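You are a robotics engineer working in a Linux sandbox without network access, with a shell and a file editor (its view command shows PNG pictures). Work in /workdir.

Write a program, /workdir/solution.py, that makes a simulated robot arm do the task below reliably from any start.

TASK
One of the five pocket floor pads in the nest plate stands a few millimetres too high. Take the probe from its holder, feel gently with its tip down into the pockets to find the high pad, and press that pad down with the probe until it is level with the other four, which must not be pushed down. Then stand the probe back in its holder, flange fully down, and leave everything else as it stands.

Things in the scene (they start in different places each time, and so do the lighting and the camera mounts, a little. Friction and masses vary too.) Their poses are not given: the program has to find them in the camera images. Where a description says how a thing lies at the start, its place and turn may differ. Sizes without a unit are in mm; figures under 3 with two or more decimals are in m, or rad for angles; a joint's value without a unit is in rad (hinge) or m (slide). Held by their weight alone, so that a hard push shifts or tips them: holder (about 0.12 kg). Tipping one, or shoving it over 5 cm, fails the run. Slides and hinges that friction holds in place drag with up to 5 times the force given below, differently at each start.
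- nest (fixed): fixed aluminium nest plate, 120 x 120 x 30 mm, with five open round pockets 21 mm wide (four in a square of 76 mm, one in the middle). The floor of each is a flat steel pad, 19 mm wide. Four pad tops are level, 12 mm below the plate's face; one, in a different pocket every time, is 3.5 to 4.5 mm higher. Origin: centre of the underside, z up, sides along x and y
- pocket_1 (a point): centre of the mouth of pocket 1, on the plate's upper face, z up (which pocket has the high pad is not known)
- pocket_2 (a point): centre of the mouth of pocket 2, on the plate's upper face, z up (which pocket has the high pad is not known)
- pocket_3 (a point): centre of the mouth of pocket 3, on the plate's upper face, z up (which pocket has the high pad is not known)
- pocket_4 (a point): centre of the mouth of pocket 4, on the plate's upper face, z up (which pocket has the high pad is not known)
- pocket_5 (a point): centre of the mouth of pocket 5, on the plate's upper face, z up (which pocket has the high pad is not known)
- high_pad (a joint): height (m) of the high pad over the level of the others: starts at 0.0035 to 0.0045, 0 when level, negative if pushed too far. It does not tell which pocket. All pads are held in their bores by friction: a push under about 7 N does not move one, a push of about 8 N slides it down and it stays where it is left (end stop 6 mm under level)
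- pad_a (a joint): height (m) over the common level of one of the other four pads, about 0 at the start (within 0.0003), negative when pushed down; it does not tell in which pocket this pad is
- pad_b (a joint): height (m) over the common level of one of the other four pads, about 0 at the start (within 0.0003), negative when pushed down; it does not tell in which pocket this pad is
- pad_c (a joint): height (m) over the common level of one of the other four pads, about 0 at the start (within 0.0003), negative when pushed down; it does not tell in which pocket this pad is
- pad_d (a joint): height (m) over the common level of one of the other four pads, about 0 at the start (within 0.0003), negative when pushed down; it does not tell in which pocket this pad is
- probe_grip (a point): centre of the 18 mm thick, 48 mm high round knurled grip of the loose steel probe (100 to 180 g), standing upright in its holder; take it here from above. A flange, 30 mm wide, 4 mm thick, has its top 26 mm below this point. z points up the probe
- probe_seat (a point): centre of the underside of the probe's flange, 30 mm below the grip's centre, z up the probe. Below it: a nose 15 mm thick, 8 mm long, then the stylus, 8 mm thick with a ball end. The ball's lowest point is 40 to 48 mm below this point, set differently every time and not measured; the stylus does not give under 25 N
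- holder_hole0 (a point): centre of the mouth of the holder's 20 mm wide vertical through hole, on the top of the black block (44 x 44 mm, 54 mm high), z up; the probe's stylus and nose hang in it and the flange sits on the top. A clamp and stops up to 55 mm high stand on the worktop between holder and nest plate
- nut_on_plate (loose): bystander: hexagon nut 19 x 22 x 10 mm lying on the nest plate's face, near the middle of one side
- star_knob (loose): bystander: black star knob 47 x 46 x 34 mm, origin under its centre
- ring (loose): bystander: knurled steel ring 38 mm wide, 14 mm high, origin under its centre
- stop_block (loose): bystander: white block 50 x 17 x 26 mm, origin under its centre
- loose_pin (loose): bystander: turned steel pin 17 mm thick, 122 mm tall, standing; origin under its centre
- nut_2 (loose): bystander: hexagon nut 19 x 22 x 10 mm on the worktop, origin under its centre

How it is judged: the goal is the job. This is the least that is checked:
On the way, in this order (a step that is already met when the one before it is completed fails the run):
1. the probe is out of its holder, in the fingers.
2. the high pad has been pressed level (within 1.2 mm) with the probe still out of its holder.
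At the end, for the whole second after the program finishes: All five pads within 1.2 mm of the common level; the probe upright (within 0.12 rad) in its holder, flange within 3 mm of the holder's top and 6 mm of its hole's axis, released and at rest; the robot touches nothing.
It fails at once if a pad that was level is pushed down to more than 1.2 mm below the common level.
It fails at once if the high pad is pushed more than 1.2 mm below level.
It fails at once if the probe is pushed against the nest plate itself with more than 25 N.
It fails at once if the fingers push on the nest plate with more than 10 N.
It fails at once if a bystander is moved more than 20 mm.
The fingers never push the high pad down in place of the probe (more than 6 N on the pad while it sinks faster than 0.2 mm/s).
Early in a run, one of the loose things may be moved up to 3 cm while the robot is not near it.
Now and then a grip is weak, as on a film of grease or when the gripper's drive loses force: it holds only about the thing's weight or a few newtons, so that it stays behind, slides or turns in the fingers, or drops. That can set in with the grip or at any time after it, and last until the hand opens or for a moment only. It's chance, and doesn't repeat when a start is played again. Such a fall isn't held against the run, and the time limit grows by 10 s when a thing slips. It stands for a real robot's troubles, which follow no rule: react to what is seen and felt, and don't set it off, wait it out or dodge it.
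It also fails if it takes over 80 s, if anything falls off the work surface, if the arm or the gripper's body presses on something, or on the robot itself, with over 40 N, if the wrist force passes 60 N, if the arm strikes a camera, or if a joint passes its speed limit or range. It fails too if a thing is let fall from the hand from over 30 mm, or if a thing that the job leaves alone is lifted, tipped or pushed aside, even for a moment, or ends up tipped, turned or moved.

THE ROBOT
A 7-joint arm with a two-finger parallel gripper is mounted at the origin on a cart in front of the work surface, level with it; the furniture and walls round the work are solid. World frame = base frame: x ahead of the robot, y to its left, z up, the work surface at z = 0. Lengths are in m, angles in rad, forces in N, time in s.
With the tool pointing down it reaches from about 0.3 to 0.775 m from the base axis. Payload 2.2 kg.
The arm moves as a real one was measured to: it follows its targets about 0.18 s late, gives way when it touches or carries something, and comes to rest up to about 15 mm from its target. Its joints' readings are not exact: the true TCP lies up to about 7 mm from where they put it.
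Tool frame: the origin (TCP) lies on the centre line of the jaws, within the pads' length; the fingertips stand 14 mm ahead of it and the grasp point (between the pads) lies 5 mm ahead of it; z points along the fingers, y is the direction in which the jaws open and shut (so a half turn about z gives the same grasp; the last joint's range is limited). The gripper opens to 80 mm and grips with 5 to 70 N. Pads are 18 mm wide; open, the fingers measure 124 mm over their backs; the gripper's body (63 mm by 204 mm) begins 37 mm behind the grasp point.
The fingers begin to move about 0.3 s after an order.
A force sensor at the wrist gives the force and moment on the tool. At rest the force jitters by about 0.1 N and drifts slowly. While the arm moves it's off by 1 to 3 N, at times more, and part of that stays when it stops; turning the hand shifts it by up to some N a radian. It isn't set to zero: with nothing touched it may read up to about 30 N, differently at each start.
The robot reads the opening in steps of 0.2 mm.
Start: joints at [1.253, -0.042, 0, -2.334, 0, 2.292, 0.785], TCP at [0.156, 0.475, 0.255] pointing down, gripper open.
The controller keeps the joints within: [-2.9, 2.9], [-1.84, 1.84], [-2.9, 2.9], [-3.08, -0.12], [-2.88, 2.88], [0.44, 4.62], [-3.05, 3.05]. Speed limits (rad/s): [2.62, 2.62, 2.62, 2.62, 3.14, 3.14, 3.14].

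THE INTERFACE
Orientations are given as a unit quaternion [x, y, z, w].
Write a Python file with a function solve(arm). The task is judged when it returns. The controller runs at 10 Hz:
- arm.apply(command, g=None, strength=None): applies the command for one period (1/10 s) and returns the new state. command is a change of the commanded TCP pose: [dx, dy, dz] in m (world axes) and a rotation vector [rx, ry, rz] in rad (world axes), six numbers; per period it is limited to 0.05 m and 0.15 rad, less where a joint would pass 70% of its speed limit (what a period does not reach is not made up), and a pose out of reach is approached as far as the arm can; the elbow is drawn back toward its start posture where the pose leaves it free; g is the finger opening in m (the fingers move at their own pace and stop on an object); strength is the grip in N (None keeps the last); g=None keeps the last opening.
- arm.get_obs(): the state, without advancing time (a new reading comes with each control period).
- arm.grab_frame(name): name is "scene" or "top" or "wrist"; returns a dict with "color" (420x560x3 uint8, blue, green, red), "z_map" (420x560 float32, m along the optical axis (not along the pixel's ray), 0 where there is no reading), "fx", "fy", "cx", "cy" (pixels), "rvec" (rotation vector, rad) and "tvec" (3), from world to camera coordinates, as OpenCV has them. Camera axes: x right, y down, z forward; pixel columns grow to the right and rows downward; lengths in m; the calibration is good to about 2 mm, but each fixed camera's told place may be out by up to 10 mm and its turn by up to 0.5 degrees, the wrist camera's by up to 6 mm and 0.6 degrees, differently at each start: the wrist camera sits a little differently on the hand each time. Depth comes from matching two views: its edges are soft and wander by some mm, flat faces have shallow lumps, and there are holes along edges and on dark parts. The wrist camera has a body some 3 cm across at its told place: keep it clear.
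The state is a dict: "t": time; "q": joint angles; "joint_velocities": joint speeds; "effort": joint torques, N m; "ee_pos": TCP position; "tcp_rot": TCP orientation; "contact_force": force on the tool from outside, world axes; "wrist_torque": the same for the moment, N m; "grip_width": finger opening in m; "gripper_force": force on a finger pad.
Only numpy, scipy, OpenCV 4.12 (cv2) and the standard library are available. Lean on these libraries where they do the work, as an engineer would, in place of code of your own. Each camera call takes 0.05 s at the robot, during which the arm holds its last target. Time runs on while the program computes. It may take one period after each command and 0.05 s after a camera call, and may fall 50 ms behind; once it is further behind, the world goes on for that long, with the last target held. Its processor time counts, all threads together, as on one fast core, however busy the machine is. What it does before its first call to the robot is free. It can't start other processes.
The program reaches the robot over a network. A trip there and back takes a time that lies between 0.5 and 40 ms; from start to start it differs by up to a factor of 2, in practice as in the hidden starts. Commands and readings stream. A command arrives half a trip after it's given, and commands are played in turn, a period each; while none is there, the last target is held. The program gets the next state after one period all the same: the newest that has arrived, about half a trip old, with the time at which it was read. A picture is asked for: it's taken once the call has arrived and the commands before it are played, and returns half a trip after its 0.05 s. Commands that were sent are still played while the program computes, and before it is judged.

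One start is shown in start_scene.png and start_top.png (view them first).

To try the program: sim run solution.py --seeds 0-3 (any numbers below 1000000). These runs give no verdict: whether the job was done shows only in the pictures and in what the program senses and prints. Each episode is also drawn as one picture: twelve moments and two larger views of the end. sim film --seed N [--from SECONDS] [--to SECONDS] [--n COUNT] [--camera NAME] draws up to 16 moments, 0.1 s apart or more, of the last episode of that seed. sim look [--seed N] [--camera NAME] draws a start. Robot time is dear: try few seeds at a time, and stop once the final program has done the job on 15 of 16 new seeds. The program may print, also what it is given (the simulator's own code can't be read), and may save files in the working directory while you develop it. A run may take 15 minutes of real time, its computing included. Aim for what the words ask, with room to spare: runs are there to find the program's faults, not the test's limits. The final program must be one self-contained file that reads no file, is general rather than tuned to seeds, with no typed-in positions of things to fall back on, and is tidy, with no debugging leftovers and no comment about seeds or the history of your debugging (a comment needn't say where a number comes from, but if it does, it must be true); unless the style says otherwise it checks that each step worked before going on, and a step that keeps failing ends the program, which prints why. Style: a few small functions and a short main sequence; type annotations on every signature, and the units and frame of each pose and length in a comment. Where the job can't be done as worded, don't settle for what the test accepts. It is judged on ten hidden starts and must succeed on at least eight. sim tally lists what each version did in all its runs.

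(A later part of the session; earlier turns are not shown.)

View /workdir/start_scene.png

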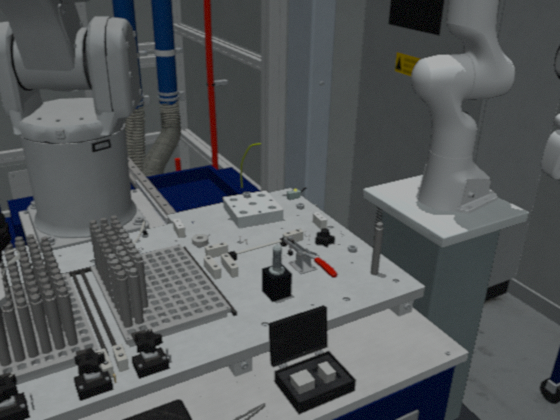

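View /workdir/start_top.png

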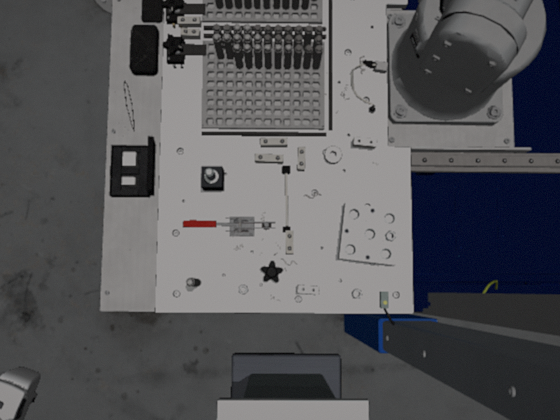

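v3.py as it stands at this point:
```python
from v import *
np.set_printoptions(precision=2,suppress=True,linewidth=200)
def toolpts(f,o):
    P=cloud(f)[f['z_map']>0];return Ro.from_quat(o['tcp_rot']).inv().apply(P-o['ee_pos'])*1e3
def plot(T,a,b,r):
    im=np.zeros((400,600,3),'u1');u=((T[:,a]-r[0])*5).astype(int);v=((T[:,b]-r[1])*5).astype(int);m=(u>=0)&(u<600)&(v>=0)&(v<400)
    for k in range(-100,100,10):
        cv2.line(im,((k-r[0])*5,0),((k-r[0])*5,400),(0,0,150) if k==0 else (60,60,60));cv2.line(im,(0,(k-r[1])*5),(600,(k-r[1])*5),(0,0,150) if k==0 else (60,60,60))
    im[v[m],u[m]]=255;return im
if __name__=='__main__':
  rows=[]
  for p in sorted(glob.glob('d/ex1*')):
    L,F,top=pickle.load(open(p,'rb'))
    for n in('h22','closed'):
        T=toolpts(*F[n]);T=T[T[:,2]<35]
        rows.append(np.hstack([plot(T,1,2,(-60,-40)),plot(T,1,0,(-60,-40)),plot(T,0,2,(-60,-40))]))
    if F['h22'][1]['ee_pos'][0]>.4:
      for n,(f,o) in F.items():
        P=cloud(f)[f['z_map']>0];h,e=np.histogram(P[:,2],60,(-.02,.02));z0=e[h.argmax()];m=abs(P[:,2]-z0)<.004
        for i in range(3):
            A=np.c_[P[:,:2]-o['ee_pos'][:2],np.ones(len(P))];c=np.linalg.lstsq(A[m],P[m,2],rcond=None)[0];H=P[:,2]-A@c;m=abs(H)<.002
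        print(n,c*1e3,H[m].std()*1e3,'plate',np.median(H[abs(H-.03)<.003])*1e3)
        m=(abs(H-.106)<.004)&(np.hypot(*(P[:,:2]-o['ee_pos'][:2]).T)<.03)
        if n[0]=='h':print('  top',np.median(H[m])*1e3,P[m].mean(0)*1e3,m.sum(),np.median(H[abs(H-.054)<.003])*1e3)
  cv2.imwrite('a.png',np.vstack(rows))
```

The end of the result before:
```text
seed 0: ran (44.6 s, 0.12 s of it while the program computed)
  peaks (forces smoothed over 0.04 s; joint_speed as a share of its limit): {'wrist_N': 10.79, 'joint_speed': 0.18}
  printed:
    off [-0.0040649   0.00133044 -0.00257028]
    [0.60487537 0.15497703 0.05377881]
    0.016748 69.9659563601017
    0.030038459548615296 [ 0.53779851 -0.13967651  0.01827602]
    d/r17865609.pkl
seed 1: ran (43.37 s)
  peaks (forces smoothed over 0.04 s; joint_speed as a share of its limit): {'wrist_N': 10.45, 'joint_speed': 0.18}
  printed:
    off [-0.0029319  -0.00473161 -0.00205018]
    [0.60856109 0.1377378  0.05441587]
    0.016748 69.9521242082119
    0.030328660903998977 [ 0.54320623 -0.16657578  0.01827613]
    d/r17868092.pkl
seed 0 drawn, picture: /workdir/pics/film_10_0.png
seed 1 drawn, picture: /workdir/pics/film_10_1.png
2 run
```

```bash
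cd /workdir; cat > v5.py <<'E'
from v3 import *
import sys
L,F=pickle.load(open(sys.argv[1],'rb'));F=[x for x in F if x[0]=='wrist']
print([round(x[2]['t'],1) for x in F])
idx=[1,3,4,6,11,12,13,14]
A=[F[i][1]['color'] for i in idx];B=[hcol(F[i][1],0,.17) for i in idx]
cv2.imwrite('a.png',np.vstack([np.hstack(A[:4]),np.hstack(B[:4]),np.hstack(A[4:]),np.hstack(B[4:])]))
def pl(T,a,b):
    im=np.zeros((800,500,3),'u1');u=((T[:,a]+35)*7).astype(int);v=((T[:,b]+20)*7).astype(int);m=(u>=0)&(u<500)&(v>=0)&(v<800)
    for k in range(-100,100,10):
        cv2.line(im,((k+35)*7,0),((k+35)*7,800),(0,0,150) if k==0 else (60,60,60));cv2.line(im,(0,(k+20)*7),(600,(k+20)*7),(0,0,150) if k==0 else (60,60,60))
    im[v[m],u[m]]=255;return im
T=toolpts(*F[4][1:]);T0=toolpts(*F[0][1:]);T0=T0-[0,0,40]
cv2.imwrite('b.png',np.hstack([pl(T[abs(T[:,1])<12],0,2),pl(T,1,2),pl(T0[abs(T0[:,1]-4)<4],0,2)]))
for l in L:
  if 2.5<l['t']<33: print('%.1f'%l['t'],l['ee_pos']*1e3,(l['cmd']-l['ee_pos'])*1e3,l['contact_force']-L[0]['contact_force'])
E
python3 v5.py d/r17865609.pkl
```

View /workdir/a.png

View /workdir/b.png

```text
[3.6, 6.4, 7.5, 9.2, 11.5, 13.2, 19.2, 20.5, 24.2, 25.6, 27.8, 31.8, 35.7, 37.6, 40.8, 43.3]
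2.5 [573.01 165.07 159.03] [24.35 -3.1  -7.5 ] [-0.28 -1.39  0.11]
2.6 [583.75 157.87 156.2 ] [18.48  0.64 -5.81] [ 1.1 -1.5 -0. ]
2.7 [591.52 153.4  154.  ] [12.35  3.95 -4.  ] [ 1.18 -0.53 -1.16]
2.8 [596.27 151.61 152.4 ] [ 7.6   5.75 -2.4 ] [ 0.64 -0.77  0.1 ]
2.9 [598.46 151.93 151.46] [ 5.41  5.42 -1.46] [ 1.28 -0.97 -0.12]
3.0 [599.12 153.29 151.19] [ 4.74  4.06 -1.19] [ 0.55 -0.97  0.46]
3.1 [599.31 154.65 151.18] [ 5.98  3.92 -1.54] [ 0.71 -0.53 -0.17]
3.2 [599.63 155.94 151.28] [ 7.02  3.44 -2.  ] [ 0.53 -1.28  0.2 ]
3.3 [600.37 157.21 151.45] [ 7.55  2.59 -2.54] [ 0.7  -1.14  0.09]
3.4 [601.4  158.2  151.36] [ 7.58  1.64 -2.89] [ 0.21 -0.85  0.29]
3.5 [602.51 158.64 150.98] [ 7.2   0.95 -2.92] [ 0.55 -0.59 -0.14]
3.7 [603.93 158.46 150.12] [ 6.33  0.4  -3.82] [ 0.19 -0.61  0.01]
3.8 [604.43 158.03 149.25] [ 6.18 -0.23 -6.49] [ 0.4  -0.8   0.29]
3.9 [604.47 157.25 147.47] [ 6.38 -0.43 -8.17] [ 0.72 -0.64  0.35]
4.0 [604.18 156.12 144.68] [ 6.73  0.31 -6.74] [ 0.32 -0.85  0.14]
4.1 [603.92 155.06 141.9 ] [ 7.03  1.37 -3.93] [ 0.58 -0.83  0.29]
4.2 [603.94 154.52 140.22] [ 7.01  1.91 -2.25] [ 0.42 -0.83  0.04]
4.3 [604.11 154.51 139.78] [ 6.84  1.92 -1.81] [ 0.71 -0.67  0.24]
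4.4 [604.38 154.73 139.89] [ 6.79  1.85 -1.86] [ 0.5  -0.54  0.01]
4.5 [604.64 154.97 140.02] [ 6.68  1.68 -3.2 ] [ 0.63 -0.29 -0.14]
4.6 [604.64 155.11 139.86] [ 6.74  1.54 -6.68] [ 0.46 -0.62  0.05]
4.7 [604.34 155.08 138.72] [  7.08   1.54 -11.2 ] [ 0.28 -0.92  0.12]
4.8 [604.24 155.03 135.69] [  7.29   1.57 -15.3 ] [ 0.05 -1.26  0.62]
4.9 [604.25 154.91 130.29] [  7.4    1.68 -17.88] [ 0.45 -1.29  0.35]
5.0 [604.21 154.73 122.92] [  7.57   1.87 -18.5 ] [ 0.51 -1.25  0.13]
5.1 [603.98 154.56 114.43] [  7.93   2.09 -17.21] [ 0.53 -1.35 -0.63]
5.2 [603.74 154.44 105.98] [  8.36   2.3  -14.44] [-0.01 -2.03 -0.39]
5.3 [603.71 154.42  98.63] [  8.61   2.42 -10.68] [ 0.38 -1.37 -0.23]
5.4 [603.97 154.51  93.12] [ 8.59  2.45 -6.35] [ 0.31 -0.38 -0.13]
5.5 [604.43 154.67  89.89] [ 8.31  2.38 -3.06] [ 0.31 -0.81 -0.14]
5.6 [604.99 154.87  88.86] [ 7.75  2.18 -2.03] [ 0.45 -0.73 -0.29]
5.7 [605.59 155.06  89.17] [ 7.14  1.99 -2.35] [ 0.87 -0.76  0.29]
5.8 [606.09 155.18  89.55] [ 6.43  1.84 -2.84] [ 0.58 -0.92  0.44]
5.9 [606.21 155.21  89.6 ] [ 5.94  1.75 -3.12] [ 0.49 -0.92  0.19]
6.0 [606.17 155.21  89.52] [ 5.58  1.68 -3.28] [ 0.43 -0.74  0.2 ]
6.1 [606.13 155.23  89.45] [ 5.24  1.59 -3.44] [ 0.37 -0.78  0.15]
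6.2 [606.09 155.25  89.38] [ 4.89  1.5  -3.57] [ 0.44 -0.71  0.08]
6.3 [606.06 155.26  89.32] [ 4.56  1.4  -3.69] [ 0.46 -0.69  0.18]
6.4 [606.02 155.27  89.24] [ 4.25  1.3  -3.77] [ 0.7  -0.57 -0.26]
6.5 [606.   155.24  89.18] [ 3.93  1.25 -3.85] [ 0.48 -0.83  0.28]
6.6 [605.98 155.25  89.15] [ 3.6   1.16 -3.94] [ 0.38 -0.54  0.16]
6.7 [605.98 155.27  89.1 ] [ 3.27  1.06 -4.01] [ 0.65 -0.76  0.23]
6.8 [605.99 155.27  89.04] [ 2.93  0.97 -4.04] [ 0.16 -0.52  0.2 ]
6.9 [605.98 155.27  88.95] [ 2.61  0.89 -4.03] [ 0.51 -0.59  0.23]
7.0 [605.98 155.25  88.85] [ 2.27  0.82 -3.98] [ 0.58 -0.98  0.04]
7.1 [606.03 155.24  88.81] [ 1.89  0.74 -3.96] [-0.24 -0.45  1.15]
7.2 [606.03 155.27  88.79] [ 1.55  0.63 -3.95] [-0.12 -0.58  2.08]
7.3 [606.03 155.29  88.77] [ 1.2   0.52 -3.93] [-0.41 -0.58  2.31]
7.4 [606.04 155.29  88.75] [ 0.85  0.43 -3.92] [-0.43 -0.74  2.98]
7.6 [606.04 155.31  88.73] [ 0.5   0.31 -2.78] [-0.39 -0.75  3.53]
7.7 [606.05 155.33  88.75] [0.26 0.24 0.47] [-0.55 -0.77  3.01]
7.8 [606.08 155.33  88.83] [-0.01  0.16  5.61] [ 0.15 -0.53  0.42]
7.9 [606.15 155.31  88.99] [-0.32  0.11 12.43] [ 0.41 -0.82 -1.23]
8.0 [606.78 155.41  90.63] [-1.2  -0.06 19.34] [-0.12 -0.98 -1.92]
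8.1 [608.28 155.79  95.52] [-3.09 -0.52 23.88] [ 0.64 -0.27 -1.47]
8.2 [609.26 156.16 103.44] [-4.74 -1.06 25.64] [ 0.33 -0.29 -1.47]
8.3 [609.88 156.47 113.58] [-6.24 -1.6  24.92] [ 0.88 -0.61 -1.66]
8.4 [610.21 156.63 124.5 ] [-7.58 -2.06 22.64] [-0.03 -0.93 -0.56]
8.5 [610.26 156.68 134.94] [-8.62 -2.44 19.57] [ 0.28 -1.01 -0.41]
8.6 [610.12 156.59 144.11] [-9.48 -2.69 16.12] [ 0.53 -0.51 -1.61]
8.7 [609.83 156.44 151.53] [-10.19  -2.87  12.4 ] [ 0.5  -1.1  -1.41]
8.8 [609.24 156.18 156.87] [-10.59  -2.9    8.56] [ 1.46 -0.53 -0.97]
8.9 [608.29 155.84 159.93] [-10.52  -2.8    5.88] [ 0.32 -0.67 -1.19]
9.0 [607.2  155.52 161.02] [-9.43 -2.47  4.79] [ 0.15 -1.04 -0.58]
9.1 [606.26 155.26 160.89] [-8.49 -2.22  4.91] [-0.16 -1.04 -0.98]
9.2 [605.72 155.14 160.42] [-8.36 -2.18  6.61] [ 0.22 -0.88 -1.1 ]
9.3 [605.45 155.06 160.48] [-9.39 -4.95  7.93] [ 0.58 -0.53 -1.26]
9.4 [605.09 154.1  161.07] [-12.13 -12.28   7.34] [ 0.71 -0.23 -0.81]
9.5 [603.6  150.28 161.58] [-15.67 -21.91   6.83] [ 1.2   0.02 -1.56]
9.6 [600.4  141.78 161.71] [-19.25 -31.51   6.7 ] [ 1.89 -0.31 -0.8 ]
9.7 [595.58 128.03 161.72] [-22.68 -39.83   6.69] [ 0.72  0.22 -1.38]
9.8 [589.85 108.92 161.73] [-26.36 -45.88   6.68] [ 0.72  0.64 -0.77]
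9.9 [582.86  84.7  161.7 ] [-29.58 -48.98   6.71] [-0.3   0.87 -2.07]
10.0 [574.32  56.94 161.66] [-31.67 -49.62   6.75] [ 1.33  1.85 -2.66]
10.1 [564.38  27.32 161.72] [-32.35 -48.41   6.69] [ 1.33  0.06 -3.25]
10.2 [553.42  -2.7  161.89] [-31.6  -45.7    6.52] [-1.36  0.73 -0.88]
10.3 [542.02 -31.93 162.17] [-29.62 -41.64   6.24] [ 1.18 -1.38 -2.06]
10.4 [530.79 -59.3  162.49] [-26.64 -36.33   5.92] [ 0.94 -0.68 -0.89]
10.5 [520.33 -83.81 162.81] [-22.96 -29.93   5.6 ] [ 0.96 -1.7  -0.36]
10.6 [ 511.2  -104.59  163.07] [-18.86 -22.6    5.34] [ 1.31 -2.95 -0.96]
10.7 [ 503.84 -120.93  163.27] [-14.6  -14.54   5.14] [ 0.67 -2.27 -1.12]
10.8 [ 498.58 -132.23  163.4 ] [-10.38  -6.04   5.01] [-0.28 -2.11 -1.49]
10.9 [ 495.56 -138.34  163.48] [-7.36  0.06  4.93] [ 0.4  -1.96 -1.61]
11.0 [ 494.35 -140.33  163.5 ] [-6.15  2.06  4.91] [ 0.42 -1.31 -1.17]
11.1 [ 494.19 -140.13  163.47] [-5.99  1.86  4.94] [ 0.47 -1.26 -1.35]
11.2 [ 494.4  -139.24  163.39] [-5.67  2.14  5.48] [ 0.37 -0.37 -1.37]
11.3 [ 494.69 -138.23  163.4 ] [-5.49  2.05  5.95] [ 0.01 -0.91 -1.41]
11.4 [ 495.04 -137.2   163.6 ] [-5.46  1.63  6.23] [ 0.45 -0.65 -1.61]
11.6 [ 495.65 -135.89  164.31] [-4.76  0.53  4.79] [ 0.24 -0.91 -0.7 ]
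11.7 [ 495.73 -135.61  164.33] [-1.88 -0.    1.44] [ 0.82 -0.87 -1.24]
11.8 [ 496.05 -135.23  164.38] [ 2.43 -0.76 -3.8 ] [ 0.3  -0.91 -1.35]
11.9 [ 496.82 -134.77  164.14] [  7.49  -1.7  -10.11] [ 1.05 -1.08 -0.68]
12.0 [ 497.9  -134.24  161.52] [ 12.88  -2.77 -14.75] [ 0.32 -1.45 -1.05]
12.1 [ 499.54 -133.77  155.93] [ 17.69  -3.78 -16.42] [ 0.15 -0.81 -1.32]
12.2 [ 503.18 -133.77  148.88] [ 19.88  -4.27 -15.91] [ 0.09 -0.4  -0.62]
12.3 [ 508.31 -134.24  141.45] [ 19.39  -4.18 -13.68] [ 0.63 -0.18 -0.5 ]
12.4 [ 513.69 -134.91  134.5 ] [ 16.98  -3.76 -10.06] [ 0.14 -0.31 -1.  ]
12.5 [ 518.31 -135.56  128.75] [13.38 -3.19 -5.46] [ 0.6   0.49 -0.98]
12.6 [ 521.56 -136.12  124.86] [10.14 -2.63 -1.57] [ 0.21 -0.37 -0.92]
12.7 [ 523.4  -136.48  123.07] [ 8.29 -2.26  0.22] [ 0.29 -0.82 -1.31]
12.8 [ 524.35 -136.73  122.91] [ 7.34 -2.02  0.38] [ 0.46 -0.63 -0.98]
12.9 [ 524.87 -136.88  123.28] [ 8.32 -2.75 -1.45] [ 0.37 -0.65 -1.18]
13.0 [ 525.39 -137.1   123.5 ] [ 9.3  -3.37 -3.17] [ 0.51 -0.79 -0.81]
13.1 [ 526.19 -137.58  123.14] [10.01 -3.66 -4.31] [ 0.28 -0.65 -0.53]
13.3 [ 527.71 -138.52  121.45] [ 9.98 -3.35 -4.62] [ 0.22 -1.05 -1.35]
13.4 [ 528.76 -139.03  119.99] [10.43 -3.19 -3.67] [ 0.4  -0.72 -1.39]
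13.5 [ 530.05 -139.42  118.63] [10.64 -2.99 -2.8 ] [-0.27 -0.3  -1.17]
13.6 [ 531.61 -139.72  117.69] [10.59 -2.77 -2.36] [ 0.33 -0.63 -1.09]
13.7 [ 533.28 -139.87  117.08] [10.41 -2.6  -2.26] [ 0.73 -0.62 -1.14]
13.8 [ 534.95 -139.93  116.62] [10.1  -2.49 -2.29] [ 0.46 -0.66 -0.89]
13.9 [ 536.51 -139.91  116.15] [ 9.39 -2.44 -2.33] [ 0.21 -0.88 -1.3 ]
14.0 [ 537.82 -139.84  115.64] [ 8.47 -2.43 -2.31] [ 0.09 -0.65 -0.46]
14.1 [ 538.68 -139.76  115.03] [ 7.61 -2.46 -2.2 ] [ 0.28 -0.5  -0.69]
14.2 [ 539.09 -139.7   114.4 ] [ 6.93 -2.5  -2.07] [ 0.38 -0.55 -0.9 ]
14.3 [ 539.1  -139.67  113.81] [ 6.53 -2.52 -1.99] [ 0.25 -0.61 -1.1 ]
14.4 [ 538.91 -139.66  113.33] [ 6.33 -2.53 -2.  ] [ 0.3  -0.92 -1.22]
14.5 [ 538.73 -139.7   112.93] [ 6.18 -2.5  -2.1 ] [ 0.28 -0.69 -0.98]
14.6 [ 538.58 -139.72  112.55] [ 6.05 -2.47 -2.22] [ 0.52 -0.57 -1.42]
14.7 [ 538.49 -139.75  112.15] [ 5.91 -2.43 -2.32] [ 0.27 -0.63 -1.18]
14.8 [ 538.45 -139.76  111.7 ] [ 5.74 -2.4  -2.37] [ 0.31 -0.7  -0.96]
14.9 [ 538.42 -139.76  111.22] [ 5.57 -2.37 -2.39] [ 0.19 -0.99 -1.37]
15.0 [ 538.4  -139.74  110.71] [ 5.41 -2.36 -2.38] [ 0.21 -0.66 -1.18]
15.1 [ 538.37 -139.73  110.2 ] [ 5.26 -2.35 -2.37] [ 0.14 -0.41 -0.95]
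15.2 [ 538.37 -139.71  109.7 ] [ 5.09 -2.36 -2.38] [ 0.2  -0.54 -0.97]
15.3 [ 538.34 -139.7   109.22] [ 4.94 -2.36 -2.39] [ 0.5  -0.69 -1.05]
15.4 [ 538.32 -139.71  108.73] [ 4.8  -2.34 -2.4 ] [ 0.23 -1.03 -1.13]
15.5 [ 538.3  -139.7   108.24] [ 4.67 -2.34 -2.42] [ 0.05 -0.73 -0.93]
15.6 [ 538.28 -139.7   107.76] [ 4.54 -2.33 -2.43] [ 0.44 -1.06 -1.15]
15.7 [ 538.25 -139.71  107.27] [ 4.42 -2.31 -2.44] [ 1.02 -0.79 -1.22]
15.8 [ 538.23 -139.72  106.78] [ 4.31 -2.3  -2.46] [ 0.86 -0.6  -1.13]
15.9 [ 538.2  -139.72  106.28] [ 4.2  -2.28 -2.46] [ 0.74 -0.75 -1.31]
16.0 [ 538.18 -139.73  105.8 ] [ 4.1  -2.26 -2.48] [ 0.57 -0.42 -1.2 ]
16.1 [ 538.16 -139.71  105.3 ] [ 4.01 -2.26 -2.48] [ 0.62 -0.9  -1.22]
16.2 [ 538.14 -139.71  104.82] [ 3.92 -2.25 -2.49] [ 0.3  -0.77 -1.07]
16.3 [ 538.11 -139.7   104.32] [ 3.85 -2.26 -2.49] [ 0.24 -0.62 -1.29]
16.4 [ 538.09 -139.69  103.83] [ 3.78 -2.26 -2.5 ] [ 0.1  -0.79 -0.9 ]
16.5 [ 538.07 -139.69  103.34] [ 3.71 -2.26 -2.51] [ 0.59 -0.83 -1.14]
16.6 [ 538.04 -139.68  102.84] [ 3.66 -2.26 -2.51] [ 0.44 -0.61 -1.07]
16.7 [ 538.01 -139.68  102.35] [ 3.62 -2.26 -2.52] [ 0.15 -0.46 -1.29]
16.8 [ 537.98 -139.68  101.86] [ 3.58 -2.26 -2.53] [ 0.29 -0.68 -1.11]
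16.9 [ 537.95 -139.68  101.35] [ 3.56 -2.26 -2.53] [ 0.78 -0.76 -1.  ]
17.0 [ 537.93 -139.67  100.87] [ 3.53 -2.27 -2.54] [ 0.77 -0.64 -0.88]
17.1 [ 537.91 -139.66  100.37] [ 3.52 -2.28 -2.55] [ 0.64 -0.81 -0.72]
17.2 [ 537.88 -139.66   99.88] [ 3.51 -2.29 -2.55] [ 0.31 -0.73 -1.04]
17.3 [ 537.85 -139.65   99.38] [ 3.52 -2.3  -2.55] [ 0.47 -0.55 -0.97]
17.4 [ 537.81 -139.64   98.87] [ 3.54 -2.31 -2.55] [ 0.68 -1.   -1.16]
17.5 [ 537.79 -139.65   98.38] [ 3.56 -2.31 -2.56] [ 0.46 -0.86 -1.53]
17.6 [ 537.78 -139.67   97.94] [ 3.57 -2.31 -2.61] [ 0.13 -0.82 -0.2 ]
17.7 [ 537.88 -139.67   97.95] [ 3.48 -2.31 -3.12] [-0.16 -0.76 -0.5 ]
17.8 [ 537.9  -139.7    97.94] [ 3.43 -2.28 -3.62] [ 0.12 -0.94 -0.37]
17.9 [ 537.93 -139.69   97.91] [ 3.38 -2.28 -4.09] [-0.09 -0.77 -0.07]
18.0 [ 537.96 -139.71   97.88] [ 3.3  -2.26 -4.55] [-0.18 -0.68  0.16]
18.1 [ 538.02 -139.72   97.87] [ 3.19 -2.24 -5.04] [ 0.06 -0.74  0.34]
18.2 [ 538.07 -139.73   97.85] [ 3.08 -2.21 -5.52] [-0.02 -0.87  0.74]
18.3 [ 538.11 -139.75   97.82] [ 2.96 -2.18 -5.99] [ 0.09 -0.7   0.94]
18.4 [ 538.15 -139.76   97.79] [ 2.82 -2.15 -6.47] [ 0.01 -0.31  1.51]
18.5 [ 538.21 -139.77   97.78] [ 2.66 -2.11 -6.95] [-0.33 -0.83  1.64]
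18.6 [ 538.25 -139.78   97.76] [ 2.49 -2.07 -7.43] [-0.33 -0.78  2.23]
18.7 [ 538.28 -139.8    97.74] [ 2.32 -2.02 -7.41] [-0.47 -0.57  2.32]
18.8 [ 538.32 -139.82   97.74] [ 2.29 -2.   -7.42] [-0.4  -0.46  2.39]
18.9 [ 538.32 -139.82   97.75] [ 2.28 -2.   -7.43] [-0.19 -0.66  2.41]
19.0 [ 538.33 -139.82   97.75] [ 2.28 -2.01 -7.43] [-0.28 -0.7   2.26]
19.1 [ 538.33 -139.8    97.75] [ 2.28 -2.02 -7.42] [-0.53 -0.6   2.39]
19.2 [ 538.32 -139.81   97.74] [ 2.29 -2.01 -7.41] [-0.5  -0.84  2.56]
19.3 [ 538.32 -139.81   97.74] [ 2.29 -2.01 -5.6 ] [-0.62 -0.56  2.06]
19.4 [ 538.33 -139.81   97.75] [ 2.18 -1.98 -1.17] [-0.42 -0.5   2.56]
19.5 [ 538.33 -139.81   97.75] [ 2.07 -1.96  5.08] [-0.46 -0.66  2.03]
19.6 [ 538.45 -139.87   98.05] [ 1.85 -1.87 11.03] [ 0.47 -0.52 -1.07]
19.7 [ 538.91 -140.01   99.19] [ 1.26 -1.69 14.81] [ 0.18 -0.75 -1.2 ]
19.8 [ 540.04 -140.25  102.22] [-0.1  -1.38 14.09] [ 0.06 -0.97 -1.77]
19.9 [ 540.89 -140.38  106.09] [-1.39 -1.14 10.72] [ 0.35 -0.7  -1.2 ]
20.0 [ 541.32 -140.45  109.21] [-1.83 -1.06  7.6 ] [ 0.49 -0.8  -1.01]
20.1 [ 541.48 -140.5   110.75] [-1.99 -1.02  6.06] [ 0.54 -0.7  -0.86]
20.2 [ 541.45 -140.53  110.98] [-3.06 -0.74  7.33] [ 0.48 -0.67 -1.38]
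20.3 [ 541.33 -140.54  111.01] [-4.03 -0.47  8.8 ] [ 0.52 -0.55 -1.18]
20.4 [ 541.24 -140.56  111.52] [-5.   -0.2   9.79] [ 0.62 -0.72 -1.21]
20.6 [ 541.28 -140.61  113.52] [-6.07  0.12  8.29] [ 1.13 -0.79 -1.29]
20.7 [ 541.34 -140.64  114.66] [-7.18  0.43  6.15] [ 1.   -0.71 -1.06]
20.8 [ 541.38 -140.66  115.11] [-8.29  0.74  4.7 ] [ 0.67 -0.83 -1.14]
20.9 [ 541.08 -140.61  114.87] [-9.06  0.98  3.94] [ 0.62 -1.05 -1.12]
21.0 [ 540.2  -140.42  114.19] [-9.16  1.07  3.62] [ 0.43 -0.9  -1.06]
21.1 [ 538.98 -140.12  113.24] [-8.67  1.    3.57] [ 0.93 -0.83 -1.09]
21.2 [ 537.77 -139.8   112.3 ] [-7.81  0.81  3.51] [ 0.75 -0.81 -0.76]
21.3 [ 536.77 -139.53  111.52] [-6.8   0.58  3.29] [ 0.65 -0.27 -1.28]
21.4 [ 536.08 -139.31  110.98] [-5.81  0.31  2.83] [ 0.32 -0.56 -0.92]
21.5 [ 535.67 -139.18  110.66] [-4.88  0.07  2.15] [ 0.27 -0.45 -1.17]
21.6 [ 535.51 -139.1   110.53] [-4.08 -0.15  1.28] [ 0.54 -0.7  -1.34]
21.7 [ 535.48 -139.08  110.51] [-3.37 -0.34  0.3 ] [ 0.44 -0.46 -0.94]
21.8 [ 535.49 -139.07  110.51] [-2.68 -0.54 -0.7 ] [ 0.58 -0.39 -1.19]
21.9 [ 535.49 -139.06  110.51] [-1.99 -0.73 -1.7 ] [ 0.35 -0.43 -1.45]
22.0 [ 535.48 -139.08  110.5 ] [-1.29 -0.9  -2.69] [ 0.66 -0.63 -1.05]
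22.1 [ 535.39 -139.06  110.25] [-0.5  -1.1  -3.44] [ 0.56 -0.56 -0.89]
22.2 [ 535.15 -139.    109.59] [ 0.46 -1.34 -3.78] [ 0.67 -0.37 -1.23]
22.3 [ 534.99 -138.97  108.62] [ 1.42 -1.57 -3.81] [ 0.41 -0.64 -1.26]
22.4 [ 534.92 -138.95  107.5 ] [ 2.33 -1.8  -3.69] [ 0.35 -0.49 -1.23]
22.5 [ 534.87 -138.92  106.35] [ 3.25 -2.05 -3.54] [ 0.33 -0.57 -1.17]
22.6 [ 534.82 -138.91  105.22] [ 4.18 -2.29 -3.41] [ 0.35 -0.65 -0.68]
22.7 [ 534.79 -138.88  104.16] [ 5.1  -2.55 -3.35] [ 0.36 -0.79 -0.94]
22.8 [ 534.75 -138.85  103.13] [ 6.04 -2.82 -3.32] [ 0.57 -0.64 -1.31]
22.9 [ 534.73 -138.83  102.14] [ 6.98 -3.09 -3.32] [ 0.77 -0.15 -0.88]
23.0 [ 534.69 -138.82  101.13] [ 7.93 -3.35 -3.32] [ 0.15 -0.43 -1.12]
23.1 [ 534.87 -138.88  100.18] [ 8.69 -3.55 -3.37] [ 0.37 -0.84 -1.01]
23.2 [ 535.44 -139.03   99.32] [ 9.   -3.64 -3.51] [ 0.04 -0.78 -1.05]
23.3 [ 536.22 -139.23   98.42] [ 8.92 -3.63 -3.61] [ 0.39 -0.41 -0.86]
23.4 [ 537.16 -139.47   97.84] [ 8.46 -3.53 -4.03] [-0.17 -0.41  0.54]
23.5 [ 538.06 -139.73   97.88] [ 7.75 -3.33 -5.07] [ 0.32 -0.03  0.71]
23.6 [ 538.63 -139.89   97.83] [ 7.1  -3.15 -6.02] [ 0.42 -0.55  1.44]
23.7 [ 538.89 -139.96   97.8 ] [ 6.59 -3.02 -5.99] [-0.44 -0.83  1.73]
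23.8 [ 538.92 -139.98   97.79] [ 6.56 -3.   -5.98] [-0.39 -0.61  1.67]
23.9 [ 538.92 -139.98   97.79] [ 6.56 -3.   -5.98] [-0.13 -0.61  1.47]
24.0 [ 538.92 -139.98   97.8 ] [ 6.57 -3.   -5.99] [-0.25 -0.63  1.73]
24.1 [ 538.92 -139.97   97.79] [ 6.57 -3.01 -5.98] [-0.12 -0.6   1.69]
24.2 [ 538.92 -139.98   97.79] [ 6.57 -2.99 -5.98] [-0.28 -0.65  1.61]
24.3 [ 538.92 -139.99   97.79] [ 6.56 -2.99 -4.45] [-0.31 -0.95  1.63]
24.4 [ 539.   -140.01   97.86] [ 6.25 -2.9  -0.71] [-0.2  -0.76  0.75]
24.5 [ 539.25 -140.08   98.05] [ 5.77 -2.77  4.81] [ 0.23 -0.77 -0.89]
24.6 [ 539.97 -140.25   98.58] [ 4.76 -2.52 10.68] [ 0.16 -0.38 -1.28]
24.7 [ 541.61 -140.59   99.99] [ 2.68 -2.06 14.98] [-0.34 -1.2  -1.34]
24.8 [ 543.06 -140.9   102.93] [ 0.47 -1.57 16.26] [ 1.3  -0.55 -1.58]
24.9 [ 543.65 -140.99  107.22] [-1.12 -1.23 13.81] [ 0.53 -0.29 -1.71]
25.0 [ 544.02 -141.04  111.61] [-2.49 -0.92  9.91] [ 0.55 -1.08 -1.48]
25.1 [ 544.24 -141.11  114.67] [-2.71 -0.85  6.85] [ 0.42 -1.11 -0.79]
25.2 [ 544.29 -141.17  115.9 ] [-2.76 -0.8   5.63] [ 0.48 -0.99 -0.82]
25.3 [ 544.2  -141.17  115.93] [-4.17 -0.34  6.24] [ 0.27 -0.54 -1.21]
25.4 [ 544.12 -141.18  115.89] [-5.59  0.12  6.91] [ 0.36 -0.62 -1.35]
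25.5 [ 544.03 -141.14  115.89] [-7.    0.52  7.55] [ 0.45 -0.69 -1.21]
25.7 [ 543.99 -141.07  116.31] [-8.46  0.9   5.78] [ 0.22 -0.64 -0.83]
25.8 [ 543.89 -141.05  116.34] [-9.86  1.29  3.75] [ 0.57 -0.74 -1.07]
25.9 [ 542.86 -140.77  115.52] [-10.33   1.42   2.56] [ 0.53 -0.43 -0.99]
26.0 [ 541.   -140.31  114.06] [-9.97  1.29  2.03] [ 0.09 -0.87 -0.84]
26.1 [ 538.85 -139.77  112.39] [-8.78  0.94  1.7 ] [ 0.42 -1.09 -0.85]
26.2 [ 536.84 -139.33  110.84] [-7.08  0.53  1.25] [-0.13 -0.82 -1.7 ]
26.3 [ 535.43 -139.04  109.64] [-5.39  0.14  0.45] [ 0.35 -0.57 -1.55]
26.4 [ 534.58 -138.89  108.79] [-3.82 -0.2  -0.71] [ 0.59 -1.01 -0.96]
26.5 [ 534.1  -138.8   108.26] [-2.38 -0.52 -2.17] [ 0.46 -0.67 -1.01]
26.6 [ 533.93 -138.77  107.96] [-1.1  -0.82 -3.88] [ 0.02 -1.02 -0.93]
26.7 [ 534.04 -138.8   107.39] [-0.05 -1.06 -5.3 ] [ 0.35 -0.53 -0.99]
26.8 [ 534.06 -138.79  105.99] [ 1.05 -1.33 -5.91] [-0.05 -0.76 -1.19]
26.9 [ 533.98 -138.74  103.95] [ 2.26 -1.65 -5.86] [ 0.32 -0.35 -1.18]
27.0 [ 533.86 -138.7   101.64] [ 3.52 -1.97 -5.55] [-0.   -0.77 -1.16]
27.1 [ 533.73 -138.65   99.34] [ 4.84 -2.31 -5.25] [ 0.91 -0.77 -1.31]
27.2 [ 533.88 -138.67   97.68] [ 5.91 -2.6  -5.59] [-0.38 -0.33  3.27]
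27.3 [ 534.15 -138.72   97.79] [ 6.81 -2.85 -5.7 ] [ 0.08 -0.45  1.41]
27.4 [ 534.18 -138.74   97.8 ] [ 6.78 -2.83 -5.71] [-0.08 -0.36  1.16]
27.5 [ 534.18 -138.74   97.8 ] [ 6.79 -2.83 -5.71] [ 0.23 -0.31  1.47]
27.6 [ 534.18 -138.74   97.81] [ 6.78 -2.83 -5.72] [ 0.1  -0.4   1.47]
27.7 [ 534.18 -138.74   97.8 ] [ 6.78 -2.83 -5.71] [ 0.23 -0.45  1.26]
27.8 [ 534.18 -138.72   97.8 ] [ 6.78 -2.85 -5.72] [ 0.14 -0.4   1.24]
27.9 [ 534.18 -138.74   97.8 ] [ 6.78 -2.83 -6.21] [ 0.01 -0.71  1.42]
28.0 [ 534.22 -138.74   97.78] [ 7.83 -3.11 -6.69] [-0.06 -0.48  1.95]
28.1 [ 534.54 -138.82   97.77] [ 8.58 -3.31 -7.19] [-0.06 -0.15  1.7 ]
28.2 [ 535.3  -139.     97.75] [ 8.8  -3.39 -7.66] [-0.6  -0.56  2.05]
28.3 [ 536.3  -139.25   97.74] [ 8.55 -3.34 -8.16] [-0.61 -0.09  2.93]
28.4 [ 537.28 -139.52   97.72] [ 8.02 -3.2  -8.63] [-0.75 -0.61  3.19]
28.5 [ 538.1  -139.73   97.71] [ 7.35 -3.04 -9.12] [-0.35 -0.68  3.28]
28.6 [ 538.67 -139.89   97.69] [ 6.7  -2.86 -9.6 ] [-0.7  -0.45  3.7 ]
28.7 [ 538.95 -139.95   97.67] [  6.15  -2.74 -10.08] [-0.78 -0.36  4.13]
28.8 [ 539.01 -139.98   97.66] [  5.75  -2.62 -10.57] [-0.33 -0.04  4.15]
28.9 [ 539.   -139.99   97.65] [  5.39  -2.53 -11.06] [-0.24 -0.25  4.5 ]
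29.0 [ 539.   -139.98   97.63] [  5.04  -2.44 -11.54] [-0.4  -0.22  4.59]
29.1 [ 538.99 -139.98   97.62] [  4.68  -2.35 -12.03] [-0.2  -0.4   4.94]
29.2 [ 539.   -139.96   97.59] [  4.31  -2.27 -12.5 ] [-0.51 -0.3   5.18]
29.3 [ 539.04 -139.99   97.59] [  3.92  -2.16 -13.  ] [-0.47 -0.07  5.62]
29.4 [ 539.06 -140.     97.57] [  3.53  -2.06 -13.48] [-0.73 -0.12  5.52]
29.5 [ 539.09 -139.99   97.55] [  3.12  -1.97 -13.96] [-0.8   0.05  6.09]
29.6 [ 539.12 -140.     97.54] [  2.7   -1.86 -14.45] [-0.68  0.01  6.26]
29.7 [ 539.14 -140.01   97.52] [  2.28  -1.76 -14.93] [-0.62  0.11  6.72]
29.8 [ 539.17 -140.01   97.51] [  1.85  -1.66 -15.42] [-0.87 -0.33  6.98]
29.9 [ 539.2  -140.01   97.49] [  1.41  -1.56 -15.9 ] [-0.96  0.11  7.14]
30.0 [ 539.23 -140.03   97.48] [  0.96  -1.44 -16.39] [-1.25 -0.11  7.68]
30.1 [ 539.26 -140.02   97.47] [  0.5   -1.34 -16.88] [-1.17  0.1   7.94]
30.2 [ 539.29 -140.02   97.45] [  0.03  -1.24 -17.36] [-1.17 -0.03  8.26]
30.3 [ 539.32 -140.02   97.44] [ -0.44  -1.13 -17.85] [-1.25  0.18  8.61]
30.4 [ 539.34 -140.03   97.42] [ -0.92  -1.02 -18.33] [-1.38  0.12  9.07]
30.5 [ 539.38 -140.04   97.41] [ -1.42  -0.91 -18.82] [-1.35  0.14  9.25]
30.6 [ 539.41 -140.04   97.4 ] [ -1.93  -0.8  -19.31] [-1.48  0.24  9.51]
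30.7 [ 539.44 -140.04   97.39] [ -2.44  -0.69 -19.8 ] [-1.8   0.39  9.9 ]
30.8 [ 539.47 -140.05   97.37] [ -2.96  -0.57 -20.29] [-1.67  0.37 10.24]
30.9 [ 539.5  -140.05   97.37] [ -3.5   -0.46 -20.78] [-1.96  0.06 10.62]
31.0 [ 539.53 -140.05   97.34] [ -4.03  -0.34 -21.25] [-1.84  0.26 10.59]
31.1 [ 539.49 -140.06   97.16] [ -4.51  -0.23 -21.57] [-1.77  0.44 10.81]
31.2 [ 539.36 -140.03   96.8 ] [ -4.89  -0.14 -21.22] [-1.48  0.51 10.54]
31.3 [ 539.22 -140.     96.49] [ -4.75  -0.17 -20.9 ] [-1.65  0.13 10.77]
31.4 [ 539.15 -139.98   96.36] [ -4.68  -0.19 -20.77] [-1.41  0.16 10.8 ]
31.5 [ 539.14 -139.98   96.32] [ -4.68  -0.19 -20.74] [-1.47  0.24 10.82]
31.6 [ 539.15 -139.96   96.32] [ -4.68  -0.21 -20.73] [-1.58  0.16 10.43]
31.7 [ 539.14 -139.96   96.31] [ -4.67  -0.21 -20.73] [-1.46  0.26 10.57]
31.9 [ 539.15 -139.96   96.32] [ -4.68  -0.21 -19.34] [-1.34  0.41 10.63]
32.0 [ 539.14 -139.96   96.31] [ -4.94  -0.16 -15.76] [-1.28 -0.02 10.63]
32.1 [ 539.14 -139.96   96.31] [-5.21 -0.09 -9.72] [-1.34  0.14 10.4 ]
32.2 [ 539.21 -139.97   96.47] [-5.54 -0.03 -1.76] [-1.22 -0.06  7.25]
32.3 [ 539.3  -140.07   96.74] [-5.92  0.13  7.65] [-0.05 -0.44  2.08]
32.4 [ 539.46 -140.19   97.34] [-6.38  0.33 17.73] [ 0.61 -0.45 -1.25]
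32.5 [ 539.5  -140.18  100.31] [-6.75  0.42 25.76] [ 0.66  0.21 -1.6 ]
32.6 [ 539.8  -140.12  107.86] [-7.39  0.46 29.39] [ 0.06 -1.39 -1.35]
32.7 [ 540.27 -140.05  119.07] [-8.26  0.48 28.73] [ 0.51 -0.1  -0.63]
32.8 [ 540.56 -140.    131.75] [-9.04  0.5  25.06] [ 0.12 -1.11  0.1 ]
32.9 [ 540.5  -139.92  143.74] [-9.54  0.49 19.85] [ 1.21 -1.44 -1.09]
33.0 [ 540.17 -139.86  153.6 ] [-9.75  0.48 14.14] [ 0.34 -1.03 -0.86]
```

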